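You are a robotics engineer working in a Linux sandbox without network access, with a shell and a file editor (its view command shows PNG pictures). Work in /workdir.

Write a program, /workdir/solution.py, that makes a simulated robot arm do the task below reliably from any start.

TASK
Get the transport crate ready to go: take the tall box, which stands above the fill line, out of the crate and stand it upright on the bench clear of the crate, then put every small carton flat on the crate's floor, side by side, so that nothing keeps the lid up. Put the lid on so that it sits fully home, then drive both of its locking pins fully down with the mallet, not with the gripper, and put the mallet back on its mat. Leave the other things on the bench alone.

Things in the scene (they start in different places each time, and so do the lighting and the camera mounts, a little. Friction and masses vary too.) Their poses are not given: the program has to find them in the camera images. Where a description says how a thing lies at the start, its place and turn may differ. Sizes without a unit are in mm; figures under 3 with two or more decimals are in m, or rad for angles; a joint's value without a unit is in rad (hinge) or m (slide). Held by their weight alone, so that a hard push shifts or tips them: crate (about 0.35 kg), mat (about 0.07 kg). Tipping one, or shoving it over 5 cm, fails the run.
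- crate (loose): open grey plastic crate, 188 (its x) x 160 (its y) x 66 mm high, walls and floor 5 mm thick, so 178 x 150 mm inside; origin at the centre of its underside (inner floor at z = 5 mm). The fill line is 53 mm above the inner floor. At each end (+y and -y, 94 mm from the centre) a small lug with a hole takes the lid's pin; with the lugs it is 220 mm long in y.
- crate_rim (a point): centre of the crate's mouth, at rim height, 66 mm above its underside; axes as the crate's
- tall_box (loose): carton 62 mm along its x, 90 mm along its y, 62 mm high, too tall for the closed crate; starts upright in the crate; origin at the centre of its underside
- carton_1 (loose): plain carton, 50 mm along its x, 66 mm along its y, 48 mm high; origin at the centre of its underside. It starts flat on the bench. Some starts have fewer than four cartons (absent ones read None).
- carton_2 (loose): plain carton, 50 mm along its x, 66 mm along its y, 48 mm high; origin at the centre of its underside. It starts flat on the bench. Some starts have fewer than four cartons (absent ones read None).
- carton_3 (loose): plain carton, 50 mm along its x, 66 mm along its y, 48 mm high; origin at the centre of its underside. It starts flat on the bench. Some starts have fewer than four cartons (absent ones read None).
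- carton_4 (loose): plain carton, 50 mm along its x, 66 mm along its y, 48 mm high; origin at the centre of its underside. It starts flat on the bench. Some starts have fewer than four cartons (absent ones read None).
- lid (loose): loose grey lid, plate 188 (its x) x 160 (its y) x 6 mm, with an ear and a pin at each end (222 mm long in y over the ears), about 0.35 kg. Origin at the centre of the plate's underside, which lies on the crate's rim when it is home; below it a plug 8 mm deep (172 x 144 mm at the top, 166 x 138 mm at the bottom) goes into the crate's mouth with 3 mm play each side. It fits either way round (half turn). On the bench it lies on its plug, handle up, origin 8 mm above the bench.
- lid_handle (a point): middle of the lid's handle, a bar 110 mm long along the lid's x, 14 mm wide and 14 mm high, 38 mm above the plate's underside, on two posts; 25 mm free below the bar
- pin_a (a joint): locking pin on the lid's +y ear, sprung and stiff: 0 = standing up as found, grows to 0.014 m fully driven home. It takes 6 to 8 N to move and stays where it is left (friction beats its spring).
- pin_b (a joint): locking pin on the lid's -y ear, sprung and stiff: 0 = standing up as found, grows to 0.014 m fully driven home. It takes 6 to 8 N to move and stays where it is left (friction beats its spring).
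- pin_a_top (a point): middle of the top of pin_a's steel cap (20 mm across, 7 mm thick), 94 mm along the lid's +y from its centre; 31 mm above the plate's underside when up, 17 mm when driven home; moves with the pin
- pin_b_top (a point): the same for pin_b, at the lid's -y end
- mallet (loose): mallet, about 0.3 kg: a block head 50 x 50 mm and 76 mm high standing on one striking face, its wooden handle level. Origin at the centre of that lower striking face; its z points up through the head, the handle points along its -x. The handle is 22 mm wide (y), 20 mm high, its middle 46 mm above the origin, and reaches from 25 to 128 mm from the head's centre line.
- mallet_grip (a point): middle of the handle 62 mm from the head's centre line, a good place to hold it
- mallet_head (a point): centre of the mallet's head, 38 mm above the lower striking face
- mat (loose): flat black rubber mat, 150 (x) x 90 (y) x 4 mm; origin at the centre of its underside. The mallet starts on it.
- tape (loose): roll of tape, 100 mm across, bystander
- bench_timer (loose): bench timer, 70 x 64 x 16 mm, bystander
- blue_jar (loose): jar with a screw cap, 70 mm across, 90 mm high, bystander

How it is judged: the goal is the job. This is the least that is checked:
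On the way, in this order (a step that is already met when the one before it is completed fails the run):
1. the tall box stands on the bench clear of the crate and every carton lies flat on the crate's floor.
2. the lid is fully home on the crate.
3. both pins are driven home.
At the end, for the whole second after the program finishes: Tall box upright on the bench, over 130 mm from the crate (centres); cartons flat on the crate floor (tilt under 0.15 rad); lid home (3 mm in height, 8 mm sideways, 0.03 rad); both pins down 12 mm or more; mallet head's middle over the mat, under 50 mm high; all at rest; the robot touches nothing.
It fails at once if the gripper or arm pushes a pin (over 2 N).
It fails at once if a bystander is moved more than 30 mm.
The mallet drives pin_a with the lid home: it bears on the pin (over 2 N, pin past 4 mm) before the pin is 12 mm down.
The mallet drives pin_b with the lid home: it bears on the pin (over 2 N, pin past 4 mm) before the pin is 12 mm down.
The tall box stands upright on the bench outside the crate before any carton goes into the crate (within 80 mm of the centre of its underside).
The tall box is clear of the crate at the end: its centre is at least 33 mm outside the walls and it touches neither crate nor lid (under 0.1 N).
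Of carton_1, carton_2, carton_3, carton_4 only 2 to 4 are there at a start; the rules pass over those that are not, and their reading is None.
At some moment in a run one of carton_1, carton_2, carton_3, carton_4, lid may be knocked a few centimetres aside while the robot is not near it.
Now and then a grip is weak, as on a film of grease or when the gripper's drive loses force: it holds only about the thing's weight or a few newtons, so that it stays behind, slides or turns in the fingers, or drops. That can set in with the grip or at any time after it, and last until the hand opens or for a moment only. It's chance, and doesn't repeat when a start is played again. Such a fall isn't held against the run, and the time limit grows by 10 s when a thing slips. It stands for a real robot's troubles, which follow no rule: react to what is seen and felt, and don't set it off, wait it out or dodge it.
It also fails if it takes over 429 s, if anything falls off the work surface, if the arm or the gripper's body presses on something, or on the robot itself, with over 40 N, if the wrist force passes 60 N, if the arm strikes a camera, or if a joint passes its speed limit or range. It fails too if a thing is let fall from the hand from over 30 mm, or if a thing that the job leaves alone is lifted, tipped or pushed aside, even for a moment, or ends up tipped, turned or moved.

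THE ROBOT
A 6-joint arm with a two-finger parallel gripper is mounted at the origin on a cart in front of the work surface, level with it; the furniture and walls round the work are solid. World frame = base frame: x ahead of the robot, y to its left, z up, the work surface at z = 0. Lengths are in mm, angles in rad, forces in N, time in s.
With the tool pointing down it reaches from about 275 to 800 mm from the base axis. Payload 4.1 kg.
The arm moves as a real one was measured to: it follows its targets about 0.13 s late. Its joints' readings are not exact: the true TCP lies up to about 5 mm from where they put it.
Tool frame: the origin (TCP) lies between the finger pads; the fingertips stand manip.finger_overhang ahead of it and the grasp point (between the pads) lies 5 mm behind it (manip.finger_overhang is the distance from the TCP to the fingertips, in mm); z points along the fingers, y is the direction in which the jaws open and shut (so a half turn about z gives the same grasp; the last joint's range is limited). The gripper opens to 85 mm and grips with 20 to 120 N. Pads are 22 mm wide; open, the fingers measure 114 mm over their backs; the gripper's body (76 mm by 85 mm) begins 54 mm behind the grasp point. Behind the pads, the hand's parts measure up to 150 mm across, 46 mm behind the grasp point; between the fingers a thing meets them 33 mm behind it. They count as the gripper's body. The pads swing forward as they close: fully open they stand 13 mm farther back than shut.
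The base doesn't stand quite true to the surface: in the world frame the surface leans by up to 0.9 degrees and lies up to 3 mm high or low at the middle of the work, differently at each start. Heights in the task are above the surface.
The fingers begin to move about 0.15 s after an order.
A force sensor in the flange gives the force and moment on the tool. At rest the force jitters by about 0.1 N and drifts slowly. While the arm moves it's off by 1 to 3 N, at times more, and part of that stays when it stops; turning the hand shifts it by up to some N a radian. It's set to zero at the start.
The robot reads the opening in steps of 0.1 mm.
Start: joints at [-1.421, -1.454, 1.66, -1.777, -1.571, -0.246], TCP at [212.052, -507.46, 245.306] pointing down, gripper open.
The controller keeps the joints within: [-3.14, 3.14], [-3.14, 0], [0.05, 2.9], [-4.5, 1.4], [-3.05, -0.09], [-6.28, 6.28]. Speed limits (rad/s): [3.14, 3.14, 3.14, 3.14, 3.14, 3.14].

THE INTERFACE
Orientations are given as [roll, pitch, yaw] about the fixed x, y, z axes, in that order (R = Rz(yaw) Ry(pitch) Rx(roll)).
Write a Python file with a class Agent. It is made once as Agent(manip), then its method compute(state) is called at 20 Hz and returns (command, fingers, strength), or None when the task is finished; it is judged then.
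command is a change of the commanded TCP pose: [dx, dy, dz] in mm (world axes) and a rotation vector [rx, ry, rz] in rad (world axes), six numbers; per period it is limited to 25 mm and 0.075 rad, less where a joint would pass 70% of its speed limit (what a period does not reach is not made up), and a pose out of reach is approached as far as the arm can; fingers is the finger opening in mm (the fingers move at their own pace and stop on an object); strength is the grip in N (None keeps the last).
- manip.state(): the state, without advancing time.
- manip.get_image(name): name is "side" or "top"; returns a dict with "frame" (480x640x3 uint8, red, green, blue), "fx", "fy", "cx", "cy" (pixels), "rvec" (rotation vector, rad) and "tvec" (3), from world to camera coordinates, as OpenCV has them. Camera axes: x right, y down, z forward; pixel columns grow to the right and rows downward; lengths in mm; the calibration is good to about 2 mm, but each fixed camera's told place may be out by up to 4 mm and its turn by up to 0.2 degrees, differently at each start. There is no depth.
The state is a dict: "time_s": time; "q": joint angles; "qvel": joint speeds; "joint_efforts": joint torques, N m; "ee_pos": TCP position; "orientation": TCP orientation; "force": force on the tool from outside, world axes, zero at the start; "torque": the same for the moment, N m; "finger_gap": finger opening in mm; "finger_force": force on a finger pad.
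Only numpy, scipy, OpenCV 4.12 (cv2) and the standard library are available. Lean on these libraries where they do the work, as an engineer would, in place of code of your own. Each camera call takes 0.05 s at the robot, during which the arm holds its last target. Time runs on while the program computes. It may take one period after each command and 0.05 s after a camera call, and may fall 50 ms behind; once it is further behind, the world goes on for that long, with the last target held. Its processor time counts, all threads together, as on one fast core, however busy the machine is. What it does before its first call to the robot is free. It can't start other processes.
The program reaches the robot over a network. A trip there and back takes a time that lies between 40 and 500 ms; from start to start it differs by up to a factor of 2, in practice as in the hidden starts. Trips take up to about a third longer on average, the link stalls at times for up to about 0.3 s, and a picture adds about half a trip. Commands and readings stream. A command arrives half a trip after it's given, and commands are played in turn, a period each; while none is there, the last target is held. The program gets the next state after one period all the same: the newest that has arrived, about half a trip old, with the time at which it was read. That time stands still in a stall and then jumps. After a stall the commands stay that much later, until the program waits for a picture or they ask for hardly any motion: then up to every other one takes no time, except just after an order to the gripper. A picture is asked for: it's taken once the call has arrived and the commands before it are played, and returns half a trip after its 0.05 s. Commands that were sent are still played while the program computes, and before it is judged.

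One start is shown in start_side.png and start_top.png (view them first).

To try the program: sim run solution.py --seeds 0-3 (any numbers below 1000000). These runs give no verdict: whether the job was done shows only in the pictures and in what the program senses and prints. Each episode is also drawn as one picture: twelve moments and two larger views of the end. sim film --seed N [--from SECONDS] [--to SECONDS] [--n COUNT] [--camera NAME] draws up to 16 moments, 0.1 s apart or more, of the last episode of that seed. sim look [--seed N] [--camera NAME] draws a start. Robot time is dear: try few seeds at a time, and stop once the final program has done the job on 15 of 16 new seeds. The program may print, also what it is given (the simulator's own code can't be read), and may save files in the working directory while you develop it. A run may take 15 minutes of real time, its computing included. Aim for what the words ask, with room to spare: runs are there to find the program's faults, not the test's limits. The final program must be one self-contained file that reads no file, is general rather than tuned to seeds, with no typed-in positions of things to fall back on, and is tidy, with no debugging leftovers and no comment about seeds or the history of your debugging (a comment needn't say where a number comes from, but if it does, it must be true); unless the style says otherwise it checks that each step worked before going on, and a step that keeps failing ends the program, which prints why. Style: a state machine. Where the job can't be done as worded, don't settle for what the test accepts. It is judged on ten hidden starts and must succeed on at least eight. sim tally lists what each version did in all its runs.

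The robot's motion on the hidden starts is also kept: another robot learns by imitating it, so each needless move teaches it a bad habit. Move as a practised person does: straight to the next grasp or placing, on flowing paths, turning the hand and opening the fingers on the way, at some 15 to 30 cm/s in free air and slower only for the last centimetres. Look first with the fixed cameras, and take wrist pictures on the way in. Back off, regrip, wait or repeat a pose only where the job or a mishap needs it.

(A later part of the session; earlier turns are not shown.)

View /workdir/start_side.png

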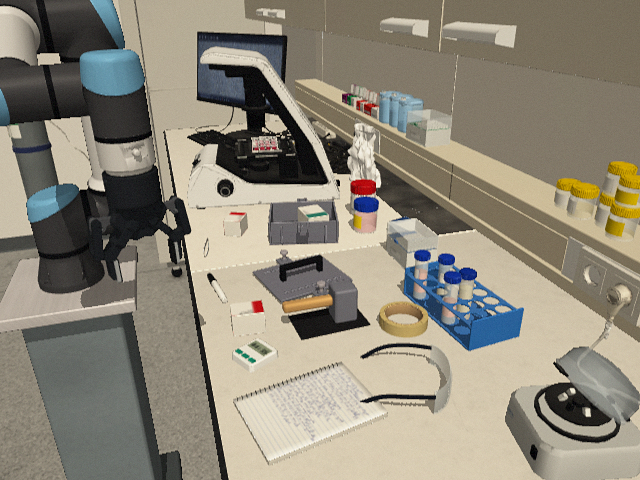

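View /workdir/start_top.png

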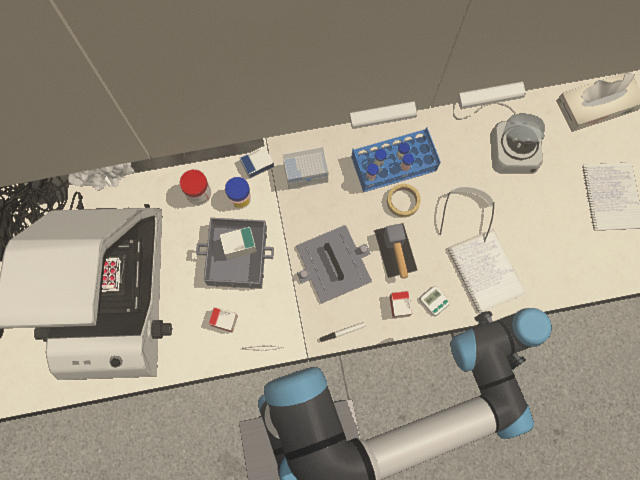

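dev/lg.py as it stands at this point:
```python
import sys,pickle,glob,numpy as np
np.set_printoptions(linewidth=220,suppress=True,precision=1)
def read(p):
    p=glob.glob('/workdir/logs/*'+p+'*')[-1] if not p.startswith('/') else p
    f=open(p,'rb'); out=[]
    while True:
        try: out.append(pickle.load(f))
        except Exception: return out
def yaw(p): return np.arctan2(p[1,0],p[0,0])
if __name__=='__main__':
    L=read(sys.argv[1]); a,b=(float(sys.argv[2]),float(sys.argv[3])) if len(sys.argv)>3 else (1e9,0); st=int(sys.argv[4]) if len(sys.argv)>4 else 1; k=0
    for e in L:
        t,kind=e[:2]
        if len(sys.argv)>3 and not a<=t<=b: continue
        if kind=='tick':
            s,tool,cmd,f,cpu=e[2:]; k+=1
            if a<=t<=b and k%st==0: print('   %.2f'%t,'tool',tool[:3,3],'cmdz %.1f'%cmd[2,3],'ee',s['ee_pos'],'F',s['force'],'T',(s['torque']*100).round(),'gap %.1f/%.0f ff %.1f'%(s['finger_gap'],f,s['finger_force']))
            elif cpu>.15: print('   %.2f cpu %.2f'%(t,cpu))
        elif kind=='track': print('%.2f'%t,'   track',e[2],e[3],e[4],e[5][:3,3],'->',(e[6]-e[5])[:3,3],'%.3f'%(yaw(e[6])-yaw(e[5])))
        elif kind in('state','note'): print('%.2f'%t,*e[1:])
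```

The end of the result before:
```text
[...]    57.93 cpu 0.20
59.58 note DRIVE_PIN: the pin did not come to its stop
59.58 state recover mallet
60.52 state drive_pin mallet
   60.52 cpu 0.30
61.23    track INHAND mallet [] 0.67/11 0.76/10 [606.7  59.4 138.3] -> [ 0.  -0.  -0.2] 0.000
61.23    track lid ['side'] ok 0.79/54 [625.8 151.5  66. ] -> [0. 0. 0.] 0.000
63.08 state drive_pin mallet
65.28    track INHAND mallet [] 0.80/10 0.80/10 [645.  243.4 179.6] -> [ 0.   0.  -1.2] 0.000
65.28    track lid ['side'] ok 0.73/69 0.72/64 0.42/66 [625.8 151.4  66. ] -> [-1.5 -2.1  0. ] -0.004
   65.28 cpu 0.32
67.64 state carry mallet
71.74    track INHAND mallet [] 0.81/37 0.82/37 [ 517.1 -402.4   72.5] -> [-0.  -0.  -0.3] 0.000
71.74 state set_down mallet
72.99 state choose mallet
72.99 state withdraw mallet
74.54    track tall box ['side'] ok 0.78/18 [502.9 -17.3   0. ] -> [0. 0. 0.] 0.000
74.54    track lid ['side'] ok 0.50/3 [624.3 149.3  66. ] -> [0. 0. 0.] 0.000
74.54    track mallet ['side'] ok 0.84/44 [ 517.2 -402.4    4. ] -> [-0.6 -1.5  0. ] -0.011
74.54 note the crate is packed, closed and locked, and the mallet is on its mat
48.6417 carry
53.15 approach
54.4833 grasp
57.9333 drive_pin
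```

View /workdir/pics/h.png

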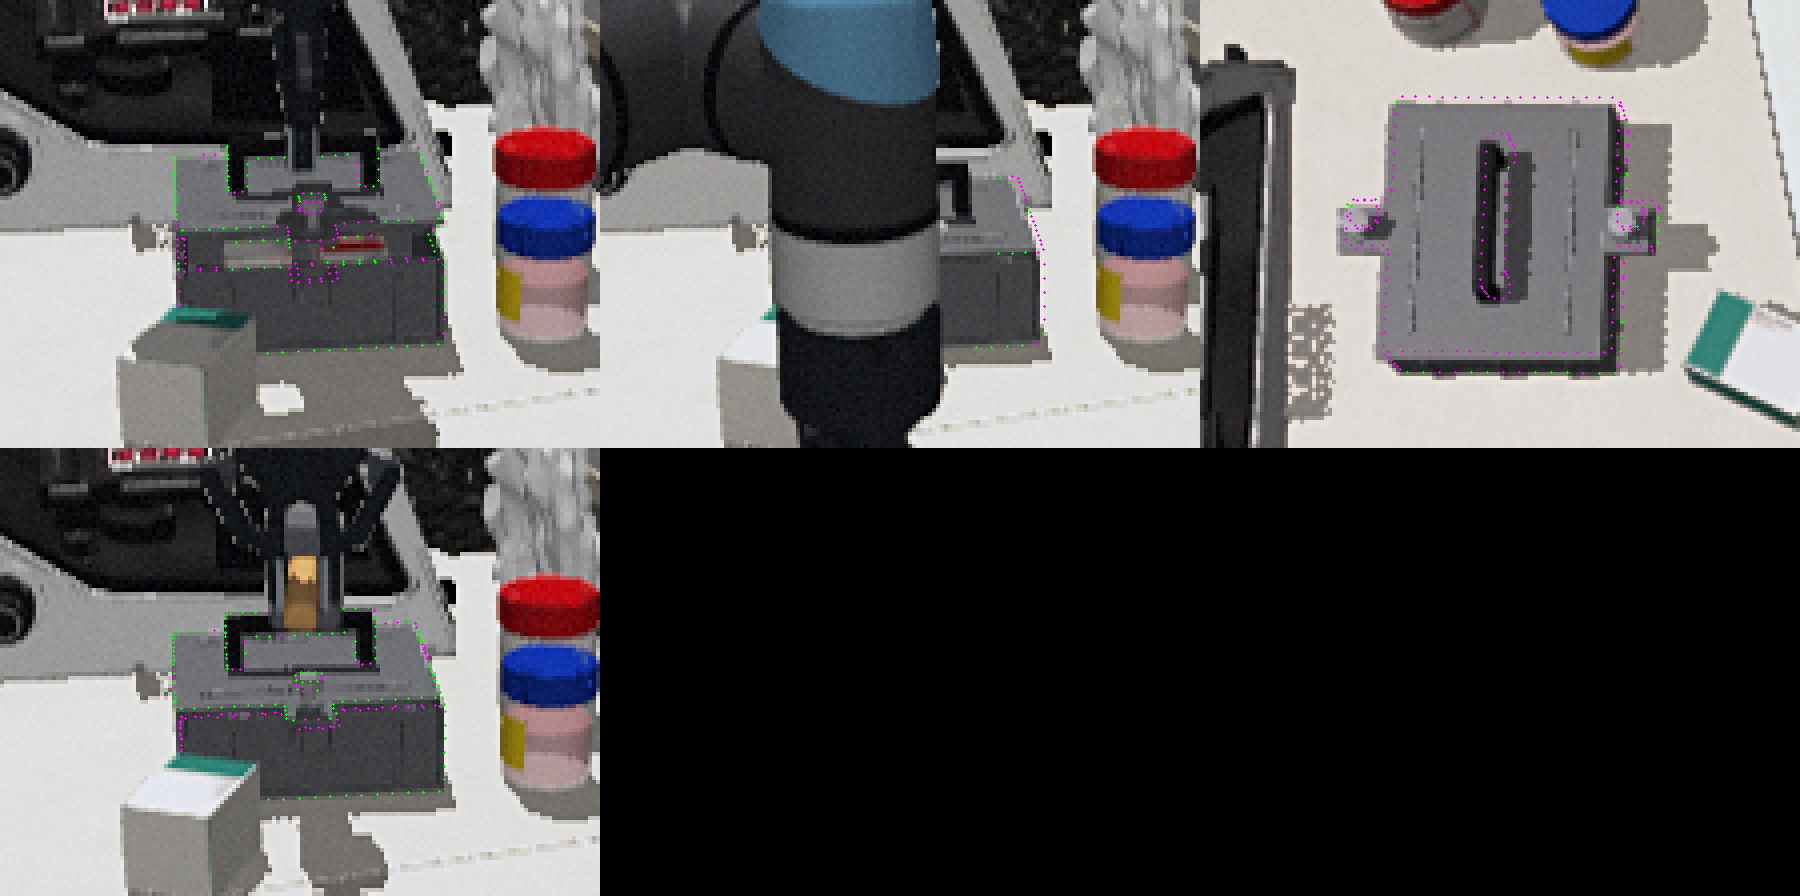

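```bash
cd /workdir/dev; export OMP_NUM_THREADS=1 OPENBLAS_NUM_THREADS=1; python lg.py 491_372 49.1 50.4 3 | cut -c1-170;  python lg.py 491_372 54.5 68.4 2 | cut -c1-170
```

```bash
cd /workdir/dev; export OMP_NUM_THREADS=1 OPENBLAS_NUM_THREADS=1; python lg.py 491_74 78.4 89.3 2 | cut -c1-170
```

```text
   49.21 tool [629.3 144.7 102.9] cmdz 108.0 ee [628.5 142.2 127.9] F [-0.3  1.8 -3.5] T [-0.  1. -0.] gap 13.4/0 ff 31.3
   49.36 tool [629.3 144.7 102.8] cmdz 107.9 ee [628.5 142.3 121.7] F [-0.   2.  -4.3] T [-0.  1. -1.] gap 13.4/30 ff 31.3
   49.51 tool [629.3 144.7 102.8] cmdz 107.9 ee [628.6 142.4 112.9] F [ 0.4  1.4 -5. ] T [-1.  0. -1.] gap 13.4/30 ff 31.3
49.56 state choose lid
49.56 state approach mallet
   49.66 tool [629.3 144.7 106.8] cmdz 112.0 ee [628.5 142.4 108.1] F [ 0.   2.5 -4.2] T [-1.  2. -1.] gap 13.4/30 ff 31.3
   49.81 tool [629.3 144.6 125.4] cmdz 130.5 ee [628.7 142.4 107.7] F [0.  2.  0.1] T [-2.  2. -1.] gap 19.3/30 ff 0.0
   49.96 tool [627.2 138.2 143.9] cmdz 148.9 ee [628.9 142.4 108. ] F [-0.   2.1  0.2] T [-3.  1. -1.] gap 30.0/44 ff 0.0
   50.11 tool [620.1 115.4 147.9] cmdz 152.6 ee [628.7 142.3 112.2] F [ 0.1  1.7 -1.4] T [-1. -1. -1.] gap 30.0/44 ff 0.0
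   50.25 tool [609.2  80.5 147.9] cmdz 152.1 ee [628.6 142.  127.5] F [-0.   1.5 -1. ] T [ 2. -1. -0.] gap 30.0/44 ff 0.0
   50.40 tool [597.7  44.  147.9] cmdz 151.6 ee [626.9 136.  145.7] F [0.1 2.6 0.4] T [10. -4. -2.] gap 34.7/44 ff 0.0
54.53    track crate ['top'] ok 0.92/60 [629.2 144.7  -0. ] -> [-1.6  3.1  0. ] 0.004
54.53    track tall box ['top'] ok 0.94/136 [502.8 -17.3   0. ] -> [0. 0. 0.] 0.000
54.53    track mat ['top'] ok 0.74/6 [ 478.1 -406.7    0. ] -> [0. 0. 0.] 0.000
54.53    track carton ['top'] ok 0.00/0 [656.2 101.9   5. ] -> [0. 0. 0.] 0.000
54.53    track carton ['top'] ok 0.00/0 [594.9 151.7   5. ] -> [0. 0. 0.] 0.000
54.53    track carton ['top'] ok 0.00/0 [671.  172.8   5. ] -> [0. 0. 0.] 0.000
54.53    track lid ['top', 'side'] ok 0.73/66 0.85/51 0.27/71 0.85/53 [629.3 144.7  66. ] -> [-3.5  6.7  0. ] -0.000
54.53 state drive_pin mallet
   54.53 cpu 0.50
   54.77 tool [ 455.7 -409.2   50.1] cmdz 48.9 ee [ 454.8 -410.3   48.1] F [-1.2  4.   2.5] T [42. 10.  4.] gap 20.9/0 ff 65.6
   54.88 tool [ 455.7 -409.2   56.4] cmdz 55.3 ee [ 454.8 -410.3   48.1] F [-1.1  4.1  2.5] T [42.  8.  5.] gap 20.9/0 ff 65.6
   54.98 tool [ 455.7 -409.2   70.3] cmdz 69.2 ee [ 454.8 -410.3   48.1] F [-1.   4.   2.4] T [41.  9.  3.] gap 20.9/0 ff 65.6
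   55.08 tool [ 455.7 -409.2   89.7] cmdz 88.6 ee [ 454.8 -410.3   48.1] F [-1.   3.9  2.3] T [38.  5.  4.] gap 20.9/0 ff 65.6
   55.17 tool [ 456.  -408.4  110. ] cmdz 108.9 ee [ 454.8 -410.2   48.4] F [-0.2  2.2 -2.8] T [-7.  3. -2.] gap 20.9/0 ff 64.9
   55.27 tool [ 457.7 -403.   130.4] cmdz 129.3 ee [ 454.4 -410.1   51.7] F [-0.5  2.7 -4.2] T [-5. 16. -1.] gap 20.9/0 ff 64.9
   55.38 tool [ 461.8 -390.4  150.7] cmdz 149.7 ee [ 454.4 -410.2   61.5] F [-0.1  1.6 -5.1] T [-5. 17.  1.] gap 20.9/0 ff 64.9
   55.48 tool [ 468.2 -370.7  170.1] cmdz 169.2 ee [ 454.4 -410.4   77.6] F [ 0.1  2.9 -3.8] T [-4. 15.  1.] gap 20.9/0 ff 64.9
   55.58 tool [ 475.8 -347.3  184. ] cmdz 183.3 ee [ 454.6 -410.2   97.1] F [ 0.8  1.6 -4.9] T [-11.  18.  -1.] gap 20.9/0 ff 64.9
   55.67 tool [ 483.5 -323.5  190.4] cmdz 189.9 ee [ 455.4 -407.7  116.5] F [-1.   2.  -4.4] T [-20.  19.  -0.] gap 20.9/0 ff 64.9
   55.77 tool [ 491.2 -299.7  191.3] cmdz 191.0 ee [ 457.7 -400.5  134.4] F [-1.9  2.2 -3.1] T [-22.  21.  -2.] gap 20.9/0 ff 64.9
   55.88 tool [ 498.9 -275.9  191.3] cmdz 191.3 ee [ 462.9 -384.7  156.1] F [-1.1  2.4 -2.8] T [-21.  19.  -1.] gap 20.9/0 ff 64.8
   55.98 tool [ 506.7 -252.1  191.3] cmdz 191.5 ee [ 469.7 -364.2  173.4] F [-2.5  1.3 -2.4] T [-9. 15. -3.] gap 20.9/0 ff 64.8
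   56.08 tool [ 514.4 -228.3  191.3] cmdz 191.7 ee [ 477.2 -341.1  184.6] F [-0.7  2.  -3.2] T [-7. 14.  0.] gap 20.9/0 ff 64.8
   56.17 tool [ 522.1 -204.5  191.3] cmdz 192.0 ee [ 484.9 -317.5  189.4] F [-0.9  2.8 -2.3] T [-8. 13. -1.] gap 20.9/0 ff 64.8
   56.27 tool [ 529.8 -180.7  191.3] cmdz 192.2 ee [ 492.5 -293.7  190.7] F [-3.4  2.5 -3.8] T [-9. 12.  0.] gap 20.9/0 ff 64.7
   56.38 tool [ 537.5 -156.9  191.3] cmdz 192.5 ee [ 500.2 -269.9  191. ] F [ 0.1  1.5 -3.1] T [-9. 13. -2.] gap 20.9/0 ff 64.7
   56.47 tool [ 545.2 -133.1  191.3] cmdz 192.8 ee [ 507.3 -248.2  191.3] F [-1.8  3.8 -4.6] T [-9. 12.  0.] gap 20.9/0 ff 64.7
   56.58 tool [ 553.  -109.3  191.3] cmdz 193.0 ee [ 515.6 -222.4  191.5] F [-2.7  3.4 -2.5] T [-13.  12.  -0.] gap 20.9/0 ff 64.7
   56.67 tool [560.7 -85.5 191.3] cmdz 193.3 ee [ 523.4 -198.7  191.8] F [-2.5  2.5 -4.1] T [-13.  10.  -1.] gap 20.9/0 ff 64.7
   56.77 tool [568.4 -61.7 191.3] cmdz 193.6 ee [ 531.1 -175.   192. ] F [-2.   1.1 -3.1] T [-13.  10.   1.] gap 20.9/0 ff 64.7
   56.88 tool [576.  -38.3 191.3] cmdz 193.9 ee [ 538.8 -151.3  192.3] F [-0.7  2.8 -4.3] T [-13.   8.   0.] gap 20.9/0 ff 64.7
   56.97 tool [582.4 -18.7 191.3] cmdz 194.2 ee [ 545.9 -129.5  192.6] F [-1.5  2.4 -3.1] T [-14.   7.   4.] gap 20.9/0 ff 64.7
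   57.08 tool [586.5  -6.  191. ] cmdz 194.0 ee [ 554.3 -103.8  192.9] F [-1.7  2.1 -2.4] T [-14.   7.   1.] gap 20.9/0 ff 64.7
   57.17 tool [588.2  -0.6 185.7] cmdz 188.8 ee [562.1 -80.1 193.1] F [-2.4  1.5 -4. ] T [-15.   4.   1.] gap 20.9/0 ff 64.7
   57.27 tool [588.5   0.1 183.3] cmdz 186.4 ee [569.8 -56.5 193.4] F [-2.6  2.2 -3.6] T [-11.   4.   1.] gap 20.9/0 ff 64.7
   57.38 tool [588.5   0.1 183.3] cmdz 186.4 ee [576.8 -34.8 193.7] F [-1.6  2.7 -2.6] T [-2.  1.  3.] gap 20.9/0 ff 64.7
57.93    track INHAND mallet [] 0.71/11 0.73/11 0.73/11 0.70/11 0.52/7 [606.6  59.4 138.3] -> [ 0.  -0.   1.5] 0.000
57.93    track lid ['side'] ok 0.81/54 [625.8 151.5  66. ] -> [0. 0. 0.] 0.000
   57.93 cpu 0.20
   58.08 tool [588.5   0.1 180.1] cmdz 183.2 ee [587.1  -2.7 186.1] F [-2.7  2.7 -2.8] T [-18.   1.   1.] gap 20.8/0 ff 65.5
   58.17 tool [588.5   0.1 172.7] cmdz 175.8 ee [587.1  -2.7 186.1] F [-2.6  2.9 -2.8] T [-16.   1.   3.] gap 20.8/0 ff 65.5
   58.27 tool [588.5   0.1 162.8] cmdz 166.0 ee [587.1  -2.7 186.1] F [-3.   2.6 -2.7] T [-17.   2.   3.] gap 20.8/0 ff 65.5
   58.38 tool [588.5   0.1 155.2] cmdz 158.4 ee [587.1  -2.7 186. ] F [-3.   2.7 -2.4] T [-17.   1.   3.] gap 20.8/0 ff 65.5
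   58.48 tool [588.5   0.1 149.9] cmdz 153.1 ee [587.2  -2.7 184.3] F [-2.9  2.4 -2.1] T [-17.  -1.   2.] gap 20.8/0 ff 65.5
   58.58 tool [588.5   0.1 147.1] cmdz 150.3 ee [587.3  -2.7 178.8] F [-2.3  3.2 -2.1] T [-17.   0.   2.] gap 20.8/0 ff 65.5
   58.67 tool [588.5   0.1 145.1] cmdz 148.3 ee [587.2  -2.6 170.6] F [-2.4  3.6 -2.3] T [-18.   2.   2.] gap 20.8/0 ff 65.5
   58.77 tool [588.5   0.1 143.1] cmdz 146.3 ee [587.2  -2.5 162.4] F [-3.9  3.4 -3.1] T [-17.   1.   3.] gap 20.8/0 ff 65.5
   58.88 tool [588.5   0.1 141.1] cmdz 144.3 ee [587.2  -2.4 156. ] F [-2.9  3.6 -3.1] T [-18.   3.   2.] gap 20.8/0 ff 65.5
   58.97 tool [588.5   0.1 139.1] cmdz 142.3 ee [587.5  -2.4 152.5] F [-3.7  3.   3.1] T [21. 18.  9.] gap 20.8/0 ff 66.2
   59.07 tool [588.5   0.1 137.1] cmdz 140.3 ee [587.5  -2.4 149.9] F [-4.1  2.9  3.8] T [19. 25.  9.] gap 20.8/0 ff 66.3
   59.17 tool [588.5   0.1 135.1] cmdz 138.3 ee [587.6  -2.3 147.7] F [-4.3  2.9  3.7] T [21. 25.  9.] gap 20.8/0 ff 66.3
   59.27 tool [588.5   0.1 133.1] cmdz 136.3 ee [587.6  -2.3 145.7] F [-3.9  2.7  4.3] T [25. 19.  9.] gap 20.8/0 ff 66.3
   59.38 tool [588.5   0.1 131.1] cmdz 134.3 ee [587.7  -2.3 143.7] F [-4.3  2.4  4.4] T [23. 23.  9.] gap 20.8/0 ff 66.3
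   59.48 tool [588.5   0.1 129.1] cmdz 132.3 ee [587.7  -2.3 141.7] F [-3.9  2.7  4.7] T [24. 25. 10.] gap 20.8/0 ff 66.4
59.58 note DRIVE_PIN: the pin did not come to its stop
59.58 state recover mallet
   59.58 tool [588.5   0.1 128.2] cmdz 131.3 ee [587.8  -2.3 139.9] F [-4.3  1.5  9.6] T [32. 28. 11.] gap 20.8/0 ff 67.1
   59.67 tool [588.5   0.1 129.5] cmdz 132.6 ee [588.2  -2.3 138.7] F [-5.   1.7 17.7] T [90. 36. 17.] gap 20.8/0 ff 68.2
   59.77 tool [588.5   0.1 133.9] cmdz 137.0 ee [588.4  -2.5 137.1] F [-4.1 -1.7 17.1] T [-16.  16.   5.] gap 20.8/0 ff 68.2
   59.88 tool [588.5   0.1 142. ] cmdz 145.1 ee [588.4  -2.6 135.1] F [-4.8 -2.4 19.1] T [-32.  21.   5.] gap 20.8/0 ff 68.6
   59.98 tool [588.5   0.1 152.8] cmdz 156.0 ee [588.5  -2.7 133.5] F [-4.1 -1.9 17. ] T [-38.   6.   1.] gap 20.8/0 ff 68.6
   60.08 tool [588.5   0.1 164.3] cmdz 167.4 ee [588.4  -2.7 133.6] F [-4.1 -0.2 14.6] T [-4. -8.  1.] gap 20.8/0 ff 68.4
   60.17 tool [588.5   0.1 174. ] cmdz 177.1 ee [587.9  -2.3 135.2] F [-2.6  3.6 -0.9] T [ 14. -21.   0.] gap 20.8/0 ff 66.3
   60.27 tool [588.5   0.1 180.2] cmdz 183.4 ee [587.3  -2.3 139.9] F [-3.3  2.7 -4.1] T [-18.   3.   2.] gap 20.8/0 ff 65.8
   60.38 tool [588.5   0.1 182.9] cmdz 186.0 ee [587.3  -2.4 148.9] F [-2.7  2.7 -3.5] T [-17.   2.   4.] gap 20.8/0 ff 65.8
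   60.48 tool [588.5   0.1 183.3] cmdz 186.4 ee [587.3  -2.5 159.7] F [-2.9  3.1 -3.6] T [-17.   2.   2.] gap 20.8/0 ff 65.8
60.52 state drive_pin mallet
   60.52 cpu 0.30
   60.65 tool [588.5   0.1 183.3] cmdz 186.4 ee [587.3  -2.6 176.9] F [-2.   3.5 -2.6] T [-15.   3.   1.] gap 20.8/0 ff 65.8
61.23    track INHAND mallet [] 0.67/11 0.76/10 [606.7  59.4 138.3] -> [ 0.  -0.  -0.2] 0.000
61.23    track lid ['side'] ok 0.79/54 [625.8 151.5  66. ] -> [0. 0. 0.] 0.000
   61.23 tool [588.5   0.1 182.3] cmdz 185.4 ee [587.2  -2.7 182.7] F [-2.5  2.8 -2.8] T [-15.   4.   4.] gap 20.8/0 ff 65.8
   61.33 tool [588.5   0.1 177. ] cmdz 180.1 ee [587.1  -2.7 186.1] F [-2.8  2.9 -3.4] T [-18.   3.   1.] gap 20.8/0 ff 65.8
   61.43 tool [588.5   0.1 167.5] cmdz 170.6 ee [587.1  -2.7 186.1] F [-2.8  3.  -3.7] T [-17.   3.   2.] gap 20.8/0 ff 65.8
   61.52 tool [588.5   0.1 158.7] cmdz 161.9 ee [587.1  -2.7 186.1] F [-3.   2.7 -3.4] T [-16.   2.   2.] gap 20.8/0 ff 65.8
   61.63 tool [588.5   0.1 152.3] cmdz 155.4 ee [587.1  -2.7 185.7] F [-3.1  3.  -2.8] T [-18.   3.   3.] gap 20.8/0 ff 65.8
   61.73 tool [588.5   0.1 148.2] cmdz 151.3 ee [587.2  -2.7 182.4] F [-3.   3.1 -2.5] T [-15.   3.   1.] gap 20.8/0 ff 65.8
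   61.83 tool [588.5   0.1 146.1] cmdz 149.3 ee [587.3  -2.6 175.4] F [-3.1  3.  -2.4] T [-18.   0.   2.] gap 20.8/0 ff 65.8
   61.93 tool [588.5   0.1 144.1] cmdz 147.3 ee [587.2  -2.5 166.5] F [-3.1  2.9 -3.3] T [-18.   1.   2.] gap 20.8/0 ff 65.8
   62.03 tool [588.5   0.1 142.1] cmdz 145.3 ee [587.2  -2.5 159. ] F [-2.9  2.8 -3.7] T [-18.   2.   3.] gap 20.8/0 ff 65.8
   62.13 tool [588.5   0.1 140.1] cmdz 143.3 ee [587.2  -2.4 153.6] F [-3.2  3.  -3.2] T [-18.   3.   2.] gap 20.8/0 ff 65.8
   62.23 tool [588.5   0.1 138.1] cmdz 141.3 ee [587.3  -2.4 150.4] F [-2.4  2.9 -3. ] T [-17.   3.   3.] gap 20.8/0 ff 65.8
   62.33 tool [588.5   0.1 136.1] cmdz 139.3 ee [587.3  -2.4 148.2] F [-2.7  3.  -3. ] T [-17.   2.   3.] gap 20.8/0 ff 65.8
   62.43 tool [588.5   0.1 134.1] cmdz 137.3 ee [587.3  -2.3 146.1] F [-2.6  3.1 -3. ] T [-18.   1.   3.] gap 20.8/0 ff 65.8
   62.53 tool [588.5   0.1 132.1] cmdz 135.3 ee [587.4  -2.3 144.1] F [-2.6  2.9 -2.6] T [-19.   0.   2.] gap 20.8/0 ff 65.8
   62.63 tool [588.5   0.1 130.1] cmdz 133.3 ee [587.4  -2.3 142.1] F [-3.1  3.1 -2.8] T [-17.   2.   1.] gap 20.8/0 ff 65.8
   62.73 tool [588.5   0.1 128.1] cmdz 131.3 ee [587.4  -2.3 140.1] F [-2.5  3.  -2.9] T [-17.   1.   3.] gap 20.8/0 ff 65.8
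   62.83 tool [588.5   0.1 127. ] cmdz 130.1 ee [587.4  -2.3 138.1] F [-2.4  2.6 -3. ] T [-17.   3.   2.] gap 20.8/0 ff 65.8
   62.93 tool [588.5   0.1 126.4] cmdz 129.6 ee [587.4  -2.2 136.1] F [-2.8  3.3 -2.7] T [-18.   1.   4.] gap 20.8/0 ff 65.8
   63.03 tool [588.5   0.1 126.1] cmdz 129.3 ee [587.7  -2.3 134.5] F [-4.1  2.   6.7] T [ 9. 32. 11.] gap 20.8/0 ff 67.1
63.08 state drive_pin mallet
   63.13 tool [588.5   0.1 127.2] cmdz 130.3 ee [588.1  -2.4 133.4] F [-7.2  0.  18.7] T [23. 95. 24.] gap 20.8/0 ff 68.7
   63.23 tool [588.5   0.1 133.9] cmdz 137.1 ee [588.4  -2.7 132.4] F [-7.7 -2.4 22.2] T [-29.  96.  21.] gap 20.8/0 ff 69.3
   63.33 tool [588.5   0.1 148.7] cmdz 151.9 ee [588.5  -2.8 131.9] F [-7.9 -3.  24.7] T [-48. 124.  25.] gap 20.8/0 ff 69.8
   63.43 tool [588.6   0.2 168.9] cmdz 172.0 ee [588.6  -2.9 131.5] F [-7.6 -3.7 23.7] T [-58. 103.  19.] gap 20.8/0 ff 69.8
   63.53 tool [589.1   2.7 189.7] cmdz 192.9 ee [588.5  -2.9 131.7] F [-5.4 -1.7 19.6] T [-28.  61.  12.] gap 20.8/0 ff 69.3
   63.63 tool [590.9  11.5 209.9] cmdz 213.1 ee [587.8  -2.4 133.9] F [-2.8  3.1 -4.7] T [-23.   9.   4.] gap 20.8/0 ff 65.9
   63.73 tool [594.3  27.8 224.7] cmdz 228.1 ee [587.2  -2.3 142.7] F [-2.7  2.9 -4.8] T [-19.   4.   2.] gap 20.8/0 ff 66.0
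   63.83 tool [598.9  49.9 231.5] cmdz 235.2 ee [587.3  -2.4 159.1] F [-3.4  3.3 -4.1] T [-21.   2.   2.] gap 20.8/0 ff 66.0
   63.93 tool [603.9  74.1 232.5] cmdz 236.5 ee [587.5  -1.5 179. ] F [-2.1  2.5 -3.9] T [-28.   5.   3.] gap 20.8/0 ff 66.0
   64.03 tool [608.9  98.2 232.5] cmdz 236.9 ee [588.6   3.3 199.6] F [-2.1  0.9 -3.4] T [-33.   5.   2.] gap 20.8/0 ff 66.0
   64.13 tool [613.9 122.3 232.5] cmdz 237.2 ee [591.   14.7 217.6] F [-3.5  2.1 -1.8] T [-35.   7.   2.] gap 20.8/0 ff 66.0
   64.23 tool [618.8 146.  232.5] cmdz 237.5 ee [594.8  32.7 229.6] F [-3.6  2.2 -2.3] T [-27.   5.   2.] gap 20.8/0 ff 66.0
   64.33 tool [622.9 165.6 232.5] cmdz 237.8 ee [599.5  55.  234.7] F [-2.8  3.1 -3.1] T [-18.   4.   2.] gap 20.8/0 ff 66.0
   64.43 tool [625.5 178.1 232.2] cmdz 237.7 ee [604.3  78.8 236.2] F [-2.8  2.9 -1.7] T [-18.   2.   2.] gap 20.8/0 ff 66.0
   64.53 tool [626.6 183.4 226.9] cmdz 232.5 ee [609.3 102.8 236.7] F [-3.   1.9 -2.2] T [-17.   3.   2.] gap 20.8/0 ff 66.0
   64.63 tool [626.8 184.2 224.5] cmdz 230.1 ee [614.3 126.7 237. ] F [-2.7  3.5 -2.7] T [-13.   1.   1.] gap 20.8/0 ff 66.0
   64.73 tool [626.8 184.2 224.5] cmdz 230.1 ee [618.9 148.6 237.3] F [-2.9  4.2 -2.5] T [-1. -1.  2.] gap 20.8/0 ff 66.0
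65.28    track INHAND mallet [] 0.80/10 0.80/10 [645.  243.4 179.6] -> [ 0.   0.  -1.2] 0.000
65.28    track lid ['side'] ok 0.73/69 0.72/64 0.42/66 [625.8 151.4  66. ] -> [-1.5 -2.1  0. ] -0.004
   65.28 cpu 0.32
   65.45 tool [626.8 184.1 221.4] cmdz 226.9 ee [625.4 180.5 229.7] F [-2.8  2.8 -3.1] T [-18.   3.   3.] gap 20.8/0 ff 66.0
   65.55 tool [626.8 184.1 214. ] cmdz 219.5 ee [625.4 180.5 229.7] F [-2.9  3.  -3.1] T [-18.   3.   1.] gap 20.8/0 ff 66.0
   65.65 tool [626.8 184.1 202.3] cmdz 207.8 ee [625.4 180.5 229.7] F [-2.9  3.  -2.8] T [-16.   3.   3.] gap 20.8/0 ff 66.0
   65.75 tool [626.8 184.1 187.7] cmdz 193.2 ee [625.4 180.5 229.6] F [-2.5  3.3 -2.7] T [-18.   2.   3.] gap 20.8/0 ff 66.0
   65.85 tool [626.8 184.1 175.1] cmdz 180.6 ee [625.5 180.5 228.1] F [-2.4  2.8 -2.2] T [-16.   2.   4.] gap 20.8/0 ff 66.0
   65.95 tool [626.8 184.1 164.8] cmdz 170.3 ee [625.6 180.5 223.4] F [-1.9  2.9 -2.2] T [-17.   0.   3.] gap 20.8/0 ff 66.0
   66.05 tool [626.8 184.1 156.7] cmdz 162.2 ee [625.7 180.7 214.7] F [-2.8  3.2 -3. ] T [-17.   2.   3.] gap 20.8/0 ff 66.0
   66.15 tool [626.8 184.1 150.9] cmdz 156.4 ee [625.8 180.8 202. ] F [-2.2  3.2 -2.7] T [-17.   1.   3.] gap 20.8/0 ff 66.0
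   66.25 tool [626.8 184.1 147.5] cmdz 153.0 ee [625.8 180.9 188.6] F [-3.1  2.4 -4.1] T [-17.   2.   2.] gap 20.8/0 ff 66.0
   66.35 tool [626.8 184.1 145.5] cmdz 151.0 ee [625.8 181.  176.9] F [-3.1  3.2 -2.9] T [-18.   1.   1.] gap 20.8/0 ff 66.0
   66.45 tool [626.8 184.1 143.5] cmdz 149.0 ee [625.8 181.1 167.3] F [-3.1  2.5 -4. ] T [-17.   2.   1.] gap 20.8/0 ff 66.0
   66.55 tool [626.8 184.1 141.5] cmdz 147.0 ee [625.8 181.2 160. ] F [-2.7  3.2 -3.1] T [-20.   3.   2.] gap 20.8/0 ff 66.0
   66.65 tool [626.8 184.1 139.5] cmdz 145.0 ee [625.9 181.3 155.1] F [-2.6  3.  -3.7] T [-18.   1.   2.] gap 20.8/0 ff 66.0
   66.75 tool [626.8 184.1 137.5] cmdz 143.0 ee [625.9 181.3 152.2] F [-2.8  3.3 -3. ] T [-16.   2.   3.] gap 20.8/0 ff 66.0
   66.85 tool [626.8 184.1 135.5] cmdz 141.0 ee [625.9 181.3 150. ] F [-3.4  3.  -0.4] T [-12.   7.   4.] gap 20.8/0 ff 66.3
   66.95 tool [626.8 184.1 133.5] cmdz 139.0 ee [626.2 181.4 148.5] F [-4.4  2.6  2.8] T [ 2. 25.  8.] gap 20.8/0 ff 66.8
   67.05 tool [626.8 184.1 131.5] cmdz 137.0 ee [626.2 181.4 146.6] F [-4.1  2.5  3.1] T [-1. 26.  9.] gap 20.8/0 ff 66.8
   67.15 tool [626.8 184.1 129.5] cmdz 135.0 ee [626.3 181.5 144.6] F [-4.3  2.5  3.7] T [-2. 27.  9.] gap 20.8/0 ff 66.9
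   67.24 tool [626.8 184.1 127.7] cmdz 133.2 ee [626.3 181.5 142.8] F [-4.1  2.4  3.8] T [ 0. 27. 11.] gap 20.8/0 ff 66.9
   67.35 tool [626.8 184.1 126.8] cmdz 132.3 ee [626.3 181.5 140.7] F [-4.   2.1  3.9] T [-1. 27. 10.] gap 20.8/0 ff 66.9
   67.44 tool [626.8 184.1 126.3] cmdz 131.8 ee [626.4 181.5 138.9] F [-4.3  2.1  3.8] T [-1. 29.  8.] gap 20.8/0 ff 67.0
   67.55 tool [626.8 184.1 126.1] cmdz 131.6 ee [626.4 181.5 136.8] F [-4.5  2.1  4.4] T [-1. 27. 10.] gap 20.8/0 ff 67.0
67.64 state carry mallet
   67.64 tool [626.8 184.1 126.1] cmdz 131.6 ee [626.4 181.5 135.1] F [-5.3  0.4 10.2] T [-15.  44.  12.] gap 20.8/0 ff 67.8
   67.75 tool [626.8 184.1 129.5] cmdz 135.0 ee [626.9 181.5 134.4] F [-6.4 -0.5 16.9] T [ 0. 81. 20.] gap 20.8/0 ff 68.8
   67.84 tool [626.8 184.1 140.3] cmdz 145.8 ee [627.  181.5 134.1] F [-7.4 -0.5 20.5] T [ 3. 98. 23.] gap 20.8/0 ff 69.3
   67.94 tool [626.8 184.1 158.4] cmdz 163.9 ee [627.1 181.5 133.9] F [-7.5 -0.7 21.8] T [  9. 107.  25.] gap 20.8/0 ff 69.5
   68.05 tool [626.8 184.1 179.2] cmdz 184.7 ee [627.2 181.6 133.8] F [-7.8 -0.9 22.4] T [ 10. 111.  27.] gap 20.8/0 ff 69.6
   68.15 tool [626.8 184.1 200.1] cmdz 205.6 ee [626.9 181.7 134.8] F [-1.9  4.9  7.4] T [116. -49.   1.] gap 20.8/0 ff 67.5
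   68.25 tool [626.6 183.3 218.2] cmdz 223.7 ee [625.9 181.4 139.3] F [-1.8  3.2 -4.6] T [-20.   6.   2.] gap 20.8/0 ff 66.0
   68.35 tool [625.  177.6 229. ] cmdz 234.4 ee [625.8 181.3 152.4] F [-2.6  2.6 -4. ] T [-17.   3.   2.] gap 20.8/0 ff 66.0
```

```text
78.47    track INHAND mallet [] 0.79/29 0.77/29 [ 581.2 -343.1  141.6] -> [ 0. -0.  1.] 0.000
78.47    track lid ['side'] ok 0.72/47 0.71/46 0.42/42 [ 592.5 -249.8   66. ] -> [0. 0. 0.] 0.000
   78.47 cpu 0.25
   78.62 tool [ 519.3 -338.7  183.5] cmdz 181.9 ee [ 519.8 -340.   184.7] F [-2.4 -3.4 -3. ] T [-19.  29.  16.] gap 20.9/0 ff 63.8
   78.72 tool [ 519.3 -338.7  176. ] cmdz 174.5 ee [ 519.8 -339.9  184.8] F [-2.6 -3.3 -2.9] T [-19.  29.  17.] gap 20.9/0 ff 63.8
   78.83 tool [ 519.3 -338.7  165.7] cmdz 164.2 ee [ 519.8 -340.   184.7] F [-2.2 -3.2 -3.1] T [-20.  29.  16.] gap 20.9/0 ff 63.8
   78.92 tool [ 519.3 -338.7  157.4] cmdz 155.9 ee [ 519.8 -340.   184.7] F [-2.5 -3.5 -2.8] T [-20.  30.  16.] gap 20.9/0 ff 63.8
   79.03 tool [ 519.3 -338.7  151.4] cmdz 149.8 ee [ 519.9 -340.   183.5] F [-2.6 -2.9 -3. ] T [-19.  29.  17.] gap 20.9/0 ff 63.8
   79.12 tool [ 519.3 -338.7  147.7] cmdz 146.2 ee [ 519.9 -340.   179.1] F [-1.6 -2.7 -1.9] T [-16.  28.  14.] gap 20.9/0 ff 63.8
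   79.23 tool [ 519.3 -338.7  145.7] cmdz 144.2 ee [ 519.8 -339.9  170.1] F [-2.3 -2.2 -2. ] T [-16.  29.  15.] gap 20.9/0 ff 63.8
   79.33 tool [ 519.3 -338.7  143.7] cmdz 142.2 ee [ 519.7 -339.8  161.7] F [-2.2 -2.4 -2.6] T [-15.  30.  14.] gap 20.9/0 ff 63.8
   79.42 tool [ 519.3 -338.7  141.7] cmdz 140.2 ee [ 519.7 -339.7  154.7] F [-2.9 -3.2 -3. ] T [-16.  30.  15.] gap 20.9/0 ff 63.8
   79.53 tool [ 519.3 -338.7  139.7] cmdz 138.2 ee [ 519.6 -339.6  148.8] F [-2.3 -3.  -2.8] T [-18.  28.  14.] gap 20.9/0 ff 63.8
   79.63 tool [ 519.3 -338.7  137.7] cmdz 136.2 ee [ 519.6 -339.6  145.3] F [-2.  -2.8 -2.9] T [-17.  30.  15.] gap 20.9/0 ff 63.8
   79.72 tool [ 519.3 -338.7  135.7] cmdz 134.2 ee [ 519.7 -339.6  143.3] F [-2.7 -2.7 -2.8] T [-16.  29.  15.] gap 20.9/0 ff 63.8
   79.83 tool [ 519.3 -338.7  133.7] cmdz 132.2 ee [ 519.6 -339.6  141.3] F [-2.8 -2.6 -1.9] T [-11.  36.  16.] gap 20.9/0 ff 63.8
   79.93 tool [ 519.3 -338.7  131.7] cmdz 130.2 ee [ 519.9 -339.8  139.7] F [-3.4 -2.2  3.8] T [ 6. 19. 19.] gap 20.9/0 ff 64.6
   80.03 tool [ 519.3 -338.7  129.7] cmdz 128.2 ee [ 519.9 -339.7  137.7] F [-3.1 -1.7  3.7] T [10. 18. 19.] gap 20.9/0 ff 64.6
   80.13 tool [ 519.3 -338.7  127.9] cmdz 126.3 ee [ 519.9 -339.7  135.8] F [-3.4 -2.2  3.8] T [16. 17. 20.] gap 20.9/0 ff 64.6
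   80.22 tool [ 519.3 -338.7  126.8] cmdz 125.3 ee [ 519.9 -339.7  134. ] F [-3.2 -2.2  4.1] T [15. 12. 21.] gap 20.9/0 ff 64.6
   80.33 tool [ 519.3 -338.7  126.3] cmdz 124.8 ee [ 519.9 -339.7  131.8] F [-3.  -1.8  4.4] T [27. 15. 22.] gap 20.9/0 ff 64.7
   80.42 tool [ 519.3 -338.7  126.1] cmdz 124.6 ee [ 519.9 -339.6  130.2] F [-3.2 -1.3  4.9] T [27. 11. 21.] gap 20.9/0 ff 64.7
   80.53 tool [ 519.3 -338.7  125.9] cmdz 124.4 ee [ 519.9 -339.6  127.9] F [-2.7 -1.6  4.8] T [30.  8. 23.] gap 20.9/0 ff 64.8
   80.62 tool [ 519.3 -338.7  125.8] cmdz 124.3 ee [ 519.9 -339.6  126.5] F [-3.4 -1.5  5.8] T [32. 17. 23.] gap 20.9/0 ff 64.9
80.67 state drive_pin mallet
   80.72 tool [ 519.3 -338.7  126.8] cmdz 125.2 ee [ 520.1 -339.8  126. ] F [-3.9 -2.2 10.6] T [27. 19. 23.] gap 20.9/0 ff 65.6
   80.83 tool [ 519.3 -338.7  133.3] cmdz 131.7 ee [ 520.1 -339.9  125.8] F [-4.7 -1.8 12. ] T [34. 22. 24.] gap 20.9/0 ff 65.8
   80.92 tool [ 519.3 -338.7  147.5] cmdz 146.0 ee [ 520.2 -340.   125.7] F [-5.1 -1.6 12.9] T [34. 23. 25.] gap 20.9/0 ff 66.0
   81.03 tool [ 519.3 -338.6  167.2] cmdz 165.6 ee [ 520.2 -340.   125.6] F [-5.3 -1.8 14.1] T [37. 27. 24.] gap 20.9/0 ff 66.1
   81.12 tool [ 519.7 -336.1  187.7] cmdz 186.2 ee [ 520.2 -340.   125.8] F [-3.3 -2.6 10.1] T [ 16. -17.  20.] gap 20.9/0 ff 65.8
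   81.23 tool [ 520.7 -327.2  207.3] cmdz 205.9 ee [ 519.7 -339.5  128.1] F [-2.3 -3.  -5.2] T [-14.  37.  17.] gap 20.9/0 ff 63.7
   81.33 tool [ 522.7 -310.7  221.6] cmdz 220.3 ee [ 519.5 -339.5  137. ] F [-1.9 -3.4 -4.4] T [-18.  28.  16.] gap 20.9/0 ff 63.7
   81.43 tool [ 525.5 -288.2  228.1] cmdz 227.0 ee [ 519.7 -339.6  153. ] F [-1.7 -2.3 -4.1] T [-23.  29.  14.] gap 20.9/0 ff 63.7
   81.53 tool [ 528.5 -263.8  229.1] cmdz 228.2 ee [ 520.  -339.   170.8] F [-1.3 -3.8 -2.8] T [-31.  28.  13.] gap 20.9/0 ff 63.7
   81.62 tool [ 531.4 -239.3  229.1] cmdz 228.4 ee [ 520.7 -334.5  190.9] F [-2.6 -3.9 -2.7] T [-36.  27.  15.] gap 20.9/0 ff 63.7
   81.73 tool [ 534.4 -214.8  227.9] cmdz 227.4 ee [ 522.2 -323.   209.7] F [-2.5 -4.5 -1.7] T [-41.  29.  14.] gap 20.9/0 ff 63.7
   81.83 tool [ 537.3 -190.8  220.6] cmdz 220.4 ee [ 524.2 -307.2  220.2] F [-1.3 -4.4 -3.1] T [-32.  29.  16.] gap 20.9/0 ff 63.7
   81.92 tool [ 539.8 -171.   207.3] cmdz 207.2 ee [ 527.  -285.1  226. ] F [-2.2 -4.3 -3. ] T [-25.  29.  17.] gap 20.9/0 ff 63.7
   82.03 tool [ 541.3 -158.2  193.9] cmdz 194.0 ee [ 530.1 -259.   227.7] F [-3.1 -2.9 -3.5] T [-21.  29.  15.] gap 20.9/0 ff 63.7
   82.13 tool [ 542.  -152.9  186.7] cmdz 186.8 ee [ 533.  -234.6  227.8] F [-1.3 -3.4 -2.9] T [-21.  29.  15.] gap 20.9/0 ff 63.7
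   82.22 tool [ 542.1 -152.1  185.5] cmdz 185.6 ee [ 535.8 -212.4  225.2] F [-1.3 -3.6 -2.4] T [-18.  27.  16.] gap 20.9/0 ff 63.7
   82.33 tool [ 542.1 -152.1  185.5] cmdz 185.6 ee [ 538.7 -187.8  215.9] F [-2.3 -3.4 -3.3] T [-6. 24. 17.] gap 20.9/0 ff 63.7
82.89    track INHAND mallet [] 0.76/38 0.82/36 [ 603.9 -156.5  140.5] -> [-0.  -0.   1.6] 0.000
82.89    track lid ['side'] ok 0.73/64 0.74/62 0.40/57 [ 592.6 -249.8   66. ] -> [0. 0. 0.] 0.000
   82.89 cpu 0.31
   83.07 tool [ 542.1 -152.1  182.3] cmdz 182.4 ee [ 542.3 -153.6  185.3] F [-2.1 -3.5 -2.9] T [-19.  29.  16.] gap 20.9/0 ff 63.7
   83.17 tool [ 542.1 -152.1  174.9] cmdz 175.0 ee [ 542.3 -153.6  185.3] F [-2.4 -3.3 -3.2] T [-17.  31.  16.] gap 20.9/0 ff 63.7
   83.27 tool [ 542.1 -152.1  164.7] cmdz 164.8 ee [ 542.3 -153.6  185.3] F [-2.4 -3.3 -3. ] T [-19.  30.  15.] gap 20.9/0 ff 63.7
   83.38 tool [ 542.1 -152.1  156.6] cmdz 156.7 ee [ 542.3 -153.6  185.3] F [-2.6 -3.4 -2.9] T [-19.  30.  17.] gap 20.9/0 ff 63.7
   83.47 tool [ 542.1 -152.1  150.8] cmdz 151.0 ee [ 542.4 -153.6  184.2] F [-1.9 -3.3 -2.1] T [-19.  27.  16.] gap 20.9/0 ff 63.7
   83.58 tool [ 542.1 -152.1  147.5] cmdz 147.6 ee [ 542.4 -153.6  179.1] F [-2.5 -2.9 -2.1] T [-18.  28.  14.] gap 20.9/0 ff 63.7
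   83.67 tool [ 542.1 -152.1  145.5] cmdz 145.6 ee [ 542.4 -153.5  171.5] F [-2.3 -3.  -3.3] T [-17.  28.  15.] gap 20.9/0 ff 63.7
   83.77 tool [ 542.1 -152.1  143.5] cmdz 143.6 ee [ 542.2 -153.4  162.4] F [-1.8 -3.  -3.3] T [-18.  28.  14.] gap 20.9/0 ff 63.7
   83.87 tool [ 542.1 -152.1  141.5] cmdz 141.6 ee [ 542.2 -153.3  155.1] F [-2.6 -2.8 -3.5] T [-16.  29.  15.] gap 20.9/0 ff 63.7
   83.96 tool [ 542.1 -152.1  139.5] cmdz 139.6 ee [ 542.1 -153.3  150.3] F [-2.1 -2.6 -2.6] T [-16.  28.  16.] gap 20.9/0 ff 63.7
   84.08 tool [ 542.1 -152.1  137.5] cmdz 137.6 ee [ 542.2 -153.3  146.8] F [-3.3 -2.8  2.2] T [-8. 23. 16.] gap 20.9/0 ff 64.4
   84.17 tool [ 542.1 -152.1  135.5] cmdz 135.6 ee [ 542.5 -153.3  145.1] F [-3.3 -2.9  3.3] T [ 1. 21. 18.] gap 20.9/0 ff 64.5
   84.27 tool [ 542.1 -152.1  133.5] cmdz 133.6 ee [ 542.5 -153.3  143.3] F [-3.4 -2.4  2.9] T [ 6. 19. 19.] gap 20.9/0 ff 64.6
   84.37 tool [ 542.1 -152.1  131.5] cmdz 131.6 ee [ 542.5 -153.3  141.3] F [-3.3 -2.3  3.6] T [12. 20. 18.] gap 20.9/0 ff 64.6
   84.47 tool [ 542.1 -152.1  129.5] cmdz 129.6 ee [ 542.5 -153.3  139.4] F [-3.7 -2.8  3.9] T [16. 21. 21.] gap 20.9/0 ff 64.7
   84.58 tool [ 542.1 -152.1  127.7] cmdz 127.8 ee [ 542.5 -153.2  137.2] F [-3.2 -1.6  4.2] T [20. 16. 21.] gap 20.9/0 ff 64.7
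   84.67 tool [ 542.1 -152.1  126.8] cmdz 126.9 ee [ 542.5 -153.2  135.2] F [-3.6 -2.3  4.3] T [22. 16. 22.] gap 20.9/0 ff 64.7
   84.77 tool [ 542.1 -152.1  126.3] cmdz 126.4 ee [ 542.5 -153.2  133.4] F [-3.2 -2.   5.1] T [27. 13. 22.] gap 20.9/0 ff 64.8
84.83 note DRIVE_PIN: the pin did not come to its stop
84.83 state recover mallet
   84.86 tool [ 542.1 -152.1  126.7] cmdz 126.8 ee [ 542.7 -153.3  131.8] F [-1.  -3.5  6.5] T [-24. -49.  11.] gap 20.9/0 ff 65.0
   84.97 tool [ 542.1 -152.1  129.6] cmdz 129.7 ee [ 542.1 -153.1  128.9] F [-2.4 -3.6 -2.7] T [-19.  28.  15.] gap 20.9/0 ff 63.7
   85.07 tool [ 542.1 -152.1  136.3] cmdz 136.5 ee [ 542.5 -153.3  128. ] F [-4.4 -2.5  8.2] T [-1. 41. 14.] gap 20.9/0 ff 65.1
   85.17 tool [ 542.1 -152.1  146.7] cmdz 146.8 ee [ 542.7 -153.4  127.6] F [-5.4 -2.5 12. ] T [ 5. 49. 19.] gap 20.9/0 ff 65.6
   85.27 tool [ 542.1 -152.1  159. ] cmdz 159.1 ee [ 542.8 -153.4  127.6] F [-4.9 -2.1 11.7] T [ 5. 41. 18.] gap 20.9/0 ff 65.7
   85.37 tool [ 542.1 -152.1  170.6] cmdz 170.8 ee [ 542.6 -153.3  128.3] F [-1.5 -3.5  0.7] T [-27. -20.  13.] gap 20.9/0 ff 64.5
   85.47 tool [ 542.1 -152.1  179.3] cmdz 179.5 ee [ 542.  -153.1  131.6] F [-2.  -3.3 -4.6] T [-19.  28.  15.] gap 20.9/0 ff 63.8
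   85.56 tool [ 542.1 -152.1  184.1] cmdz 184.2 ee [ 542.1 -153.2  137.7] F [-2.4 -2.9 -4.1] T [-19.  30.  15.] gap 20.9/0 ff 63.8
   85.67 tool [ 542.1 -152.1  185.4] cmdz 185.6 ee [ 542.2 -153.3  149. ] F [-2.7 -3.2 -4. ] T [-20.  27.  15.] gap 20.9/0 ff 63.8
85.75 state drive_pin mallet
   85.75 tool [ 542.1 -152.1  185.5] cmdz 185.6 ee [ 542.3 -153.4  158.9] F [-1.8 -2.3 -3.7] T [-18.  26.  14.] gap 20.9/0 ff 63.8
   85.88 tool [ 542.1 -152.1  185.5] cmdz 185.6 ee [ 542.4 -153.6  172.5] F [-2.1 -2.8 -3.5] T [-22.  27.  15.] gap 20.9/0 ff 63.8
86.43    track INHAND mallet [] 0.74/38 0.81/36 [ 603.9 -156.5  140.4] -> [-0.  0.  1.] 0.000
86.43    track lid ['side'] ok 0.76/64 [ 592.5 -249.8   66. ] -> [0. 0. 0.] 0.000
   86.47 tool [ 542.1 -152.1  182.2] cmdz 182.4 ee [ 542.3 -153.6  185.2] F [-2.1 -3.1 -3.5] T [-19.  27.  15.] gap 20.9/0 ff 63.8
   86.58 tool [ 542.1 -152.1  174.8] cmdz 175.0 ee [ 542.3 -153.6  185.2] F [-2.3 -2.9 -3.6] T [-21.  25.  15.] gap 20.9/0 ff 63.8
   86.68 tool [ 542.1 -152.1  164.6] cmdz 164.8 ee [ 542.3 -153.6  185.2] F [-2.4 -3.2 -3.6] T [-20.  25.  15.] gap 20.9/0 ff 63.8
   86.78 tool [ 542.1 -152.1  156.6] cmdz 156.7 ee [ 542.3 -153.6  185.2] F [-2.2 -3.3 -3.4] T [-20.  25.  14.] gap 20.9/0 ff 63.8
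   86.88 tool [ 542.1 -152.1  150.8] cmdz 151.0 ee [ 542.3 -153.6  183.9] F [-2.2 -3.4 -3.2] T [-20.  26.  14.] gap 20.9/0 ff 63.8
   86.97 tool [ 542.1 -152.1  147.5] cmdz 147.6 ee [ 542.4 -153.6  179.1] F [-1.9 -2.6 -2.2] T [-16.  27.  14.] gap 20.9/0 ff 63.8
   87.08 tool [ 542.1 -152.1  145.5] cmdz 145.6 ee [ 542.3 -153.5  169.9] F [-2.  -2.5 -3.2] T [-16.  28.  14.] gap 20.9/0 ff 63.8
   87.17 tool [ 542.1 -152.1  143.5] cmdz 143.6 ee [ 542.2 -153.4  161.7] F [-1.9 -3.  -3.7] T [-17.  29.  14.] gap 20.9/0 ff 63.8
   87.28 tool [ 542.1 -152.1  141.5] cmdz 141.6 ee [ 542.2 -153.3  154.6] F [-2.3 -2.8 -2.9] T [-19.  28.  16.] gap 20.9/0 ff 63.8
   87.38 tool [ 542.1 -152.1  139.5] cmdz 139.7 ee [ 542.1 -153.3  149.8] F [-2.3 -3.4 -2.8] T [-17.  29.  14.] gap 20.9/0 ff 63.8
   87.47 tool [ 542.1 -152.1  137.5] cmdz 137.7 ee [ 542.1 -153.2  147.2] F [-1.8 -3.  -2.5] T [-16.  30.  14.] gap 20.9/0 ff 63.8
   87.58 tool [ 542.1 -152.1  135.5] cmdz 135.7 ee [ 542.2 -153.2  144.8] F [-1.9 -3.2 -2.8] T [-17.  28.  14.] gap 20.9/0 ff 63.8
   87.67 tool [ 542.1 -152.1  133.5] cmdz 133.7 ee [ 542.2 -153.2  142.8] F [-2.5 -3.  -3.4] T [-17.  29.  15.] gap 20.9/0 ff 63.8
   87.78 tool [ 542.1 -152.1  131.5] cmdz 131.7 ee [ 542.2 -153.2  140.8] F [-2.5 -3.  -2.6] T [-20.  28.  15.] gap 20.9/0 ff 63.8
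   87.88 tool [ 542.1 -152.1  129.5] cmdz 129.7 ee [ 542.2 -153.2  138.8] F [-2.3 -2.8 -3.4] T [-18.  29.  16.] gap 20.9/0 ff 63.8
   87.97 tool [ 542.1 -152.1  127.7] cmdz 127.9 ee [ 542.1 -153.2  136.8] F [-2.2 -3.2 -2.7] T [-18.  26.  15.] gap 20.9/0 ff 63.8
   88.07 tool [ 542.1 -152.1  126.8] cmdz 126.9 ee [ 542.1 -153.1  134.9] F [-2.6 -3.8 -3.3] T [-20.  29.  14.] gap 20.9/0 ff 63.8
   88.18 tool [ 542.1 -152.1  126.3] cmdz 126.5 ee [ 542.1 -153.1  132.6] F [-2.4 -3.2 -3.7] T [-19.  28.  16.] gap 20.9/0 ff 63.8
   88.28 tool [ 542.1 -152.1  126.1] cmdz 126.2 ee [ 542.1 -153.1  130.6] F [-2.9 -3.6 -2.7] T [-20.  31.  15.] gap 20.9/0 ff 63.8
   88.38 tool [ 542.1 -152.1  125.9] cmdz 126.1 ee [ 542.1 -153.1  128.7] F [-2.8 -2.7 -1.1] T [-15.  29.  15.] gap 20.9/0 ff 63.9
88.47 state carry mallet
   88.47 tool [ 542.1 -152.1  126. ] cmdz 126.1 ee [ 542.5 -153.2  128. ] F [-4.7 -2.2  7.7] T [-0. 43. 18.] gap 20.9/0 ff 65.0
   88.58 tool [ 542.1 -152.1  129.3] cmdz 129.5 ee [ 542.7 -153.4  127.6] F [-5.5 -2.1 11.3] T [ 6. 50. 18.] gap 20.9/0 ff 65.5
   88.68 tool [ 542.1 -152.1  140.2] cmdz 140.4 ee [ 542.8 -153.4  127.5] F [-6.  -2.  13.7] T [10. 53. 19.] gap 20.9/0 ff 65.8
   88.78 tool [ 542.1 -152.1  158.3] cmdz 158.5 ee [ 542.8 -153.4  127.4] F [-6.5 -1.9 14.6] T [13. 57. 18.] gap 20.9/0 ff 66.0
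   88.88 tool [ 542.  -152.9  179.2] cmdz 179.3 ee [ 542.9 -153.5  127.3] F [-6.4 -1.6 14.6] T [10. 52. 19.] gap 20.9/0 ff 66.1
   88.97 tool [ 541.7 -158.4  200. ] cmdz 200.1 ee [ 542.8 -153.4  128. ] F [-0.6 -3.4  2.7] T [-31. -48.  14.] gap 20.9/0 ff 64.8
   89.08 tool [ 540.9 -171.3  218.2] cmdz 218.1 ee [ 542.  -153.1  132.8] F [-1.8 -3.2 -5. ] T [-20.  29.  16.] gap 20.9/0 ff 63.8
   89.17 tool [ 539.6 -191.5  229. ] cmdz 228.8 ee [ 542.  -153.2  143. ] F [-1.9 -3.  -4.9] T [-18.  27.  16.] gap 20.9/0 ff 63.8
   89.28 tool [ 538.1 -215.7  232.4] cmdz 231.9 ee [ 542.3 -153.6  162.4] F [-2.5 -1.7 -4. ] T [-15.  28.  16.] gap 20.9/0 ff 63.8
```

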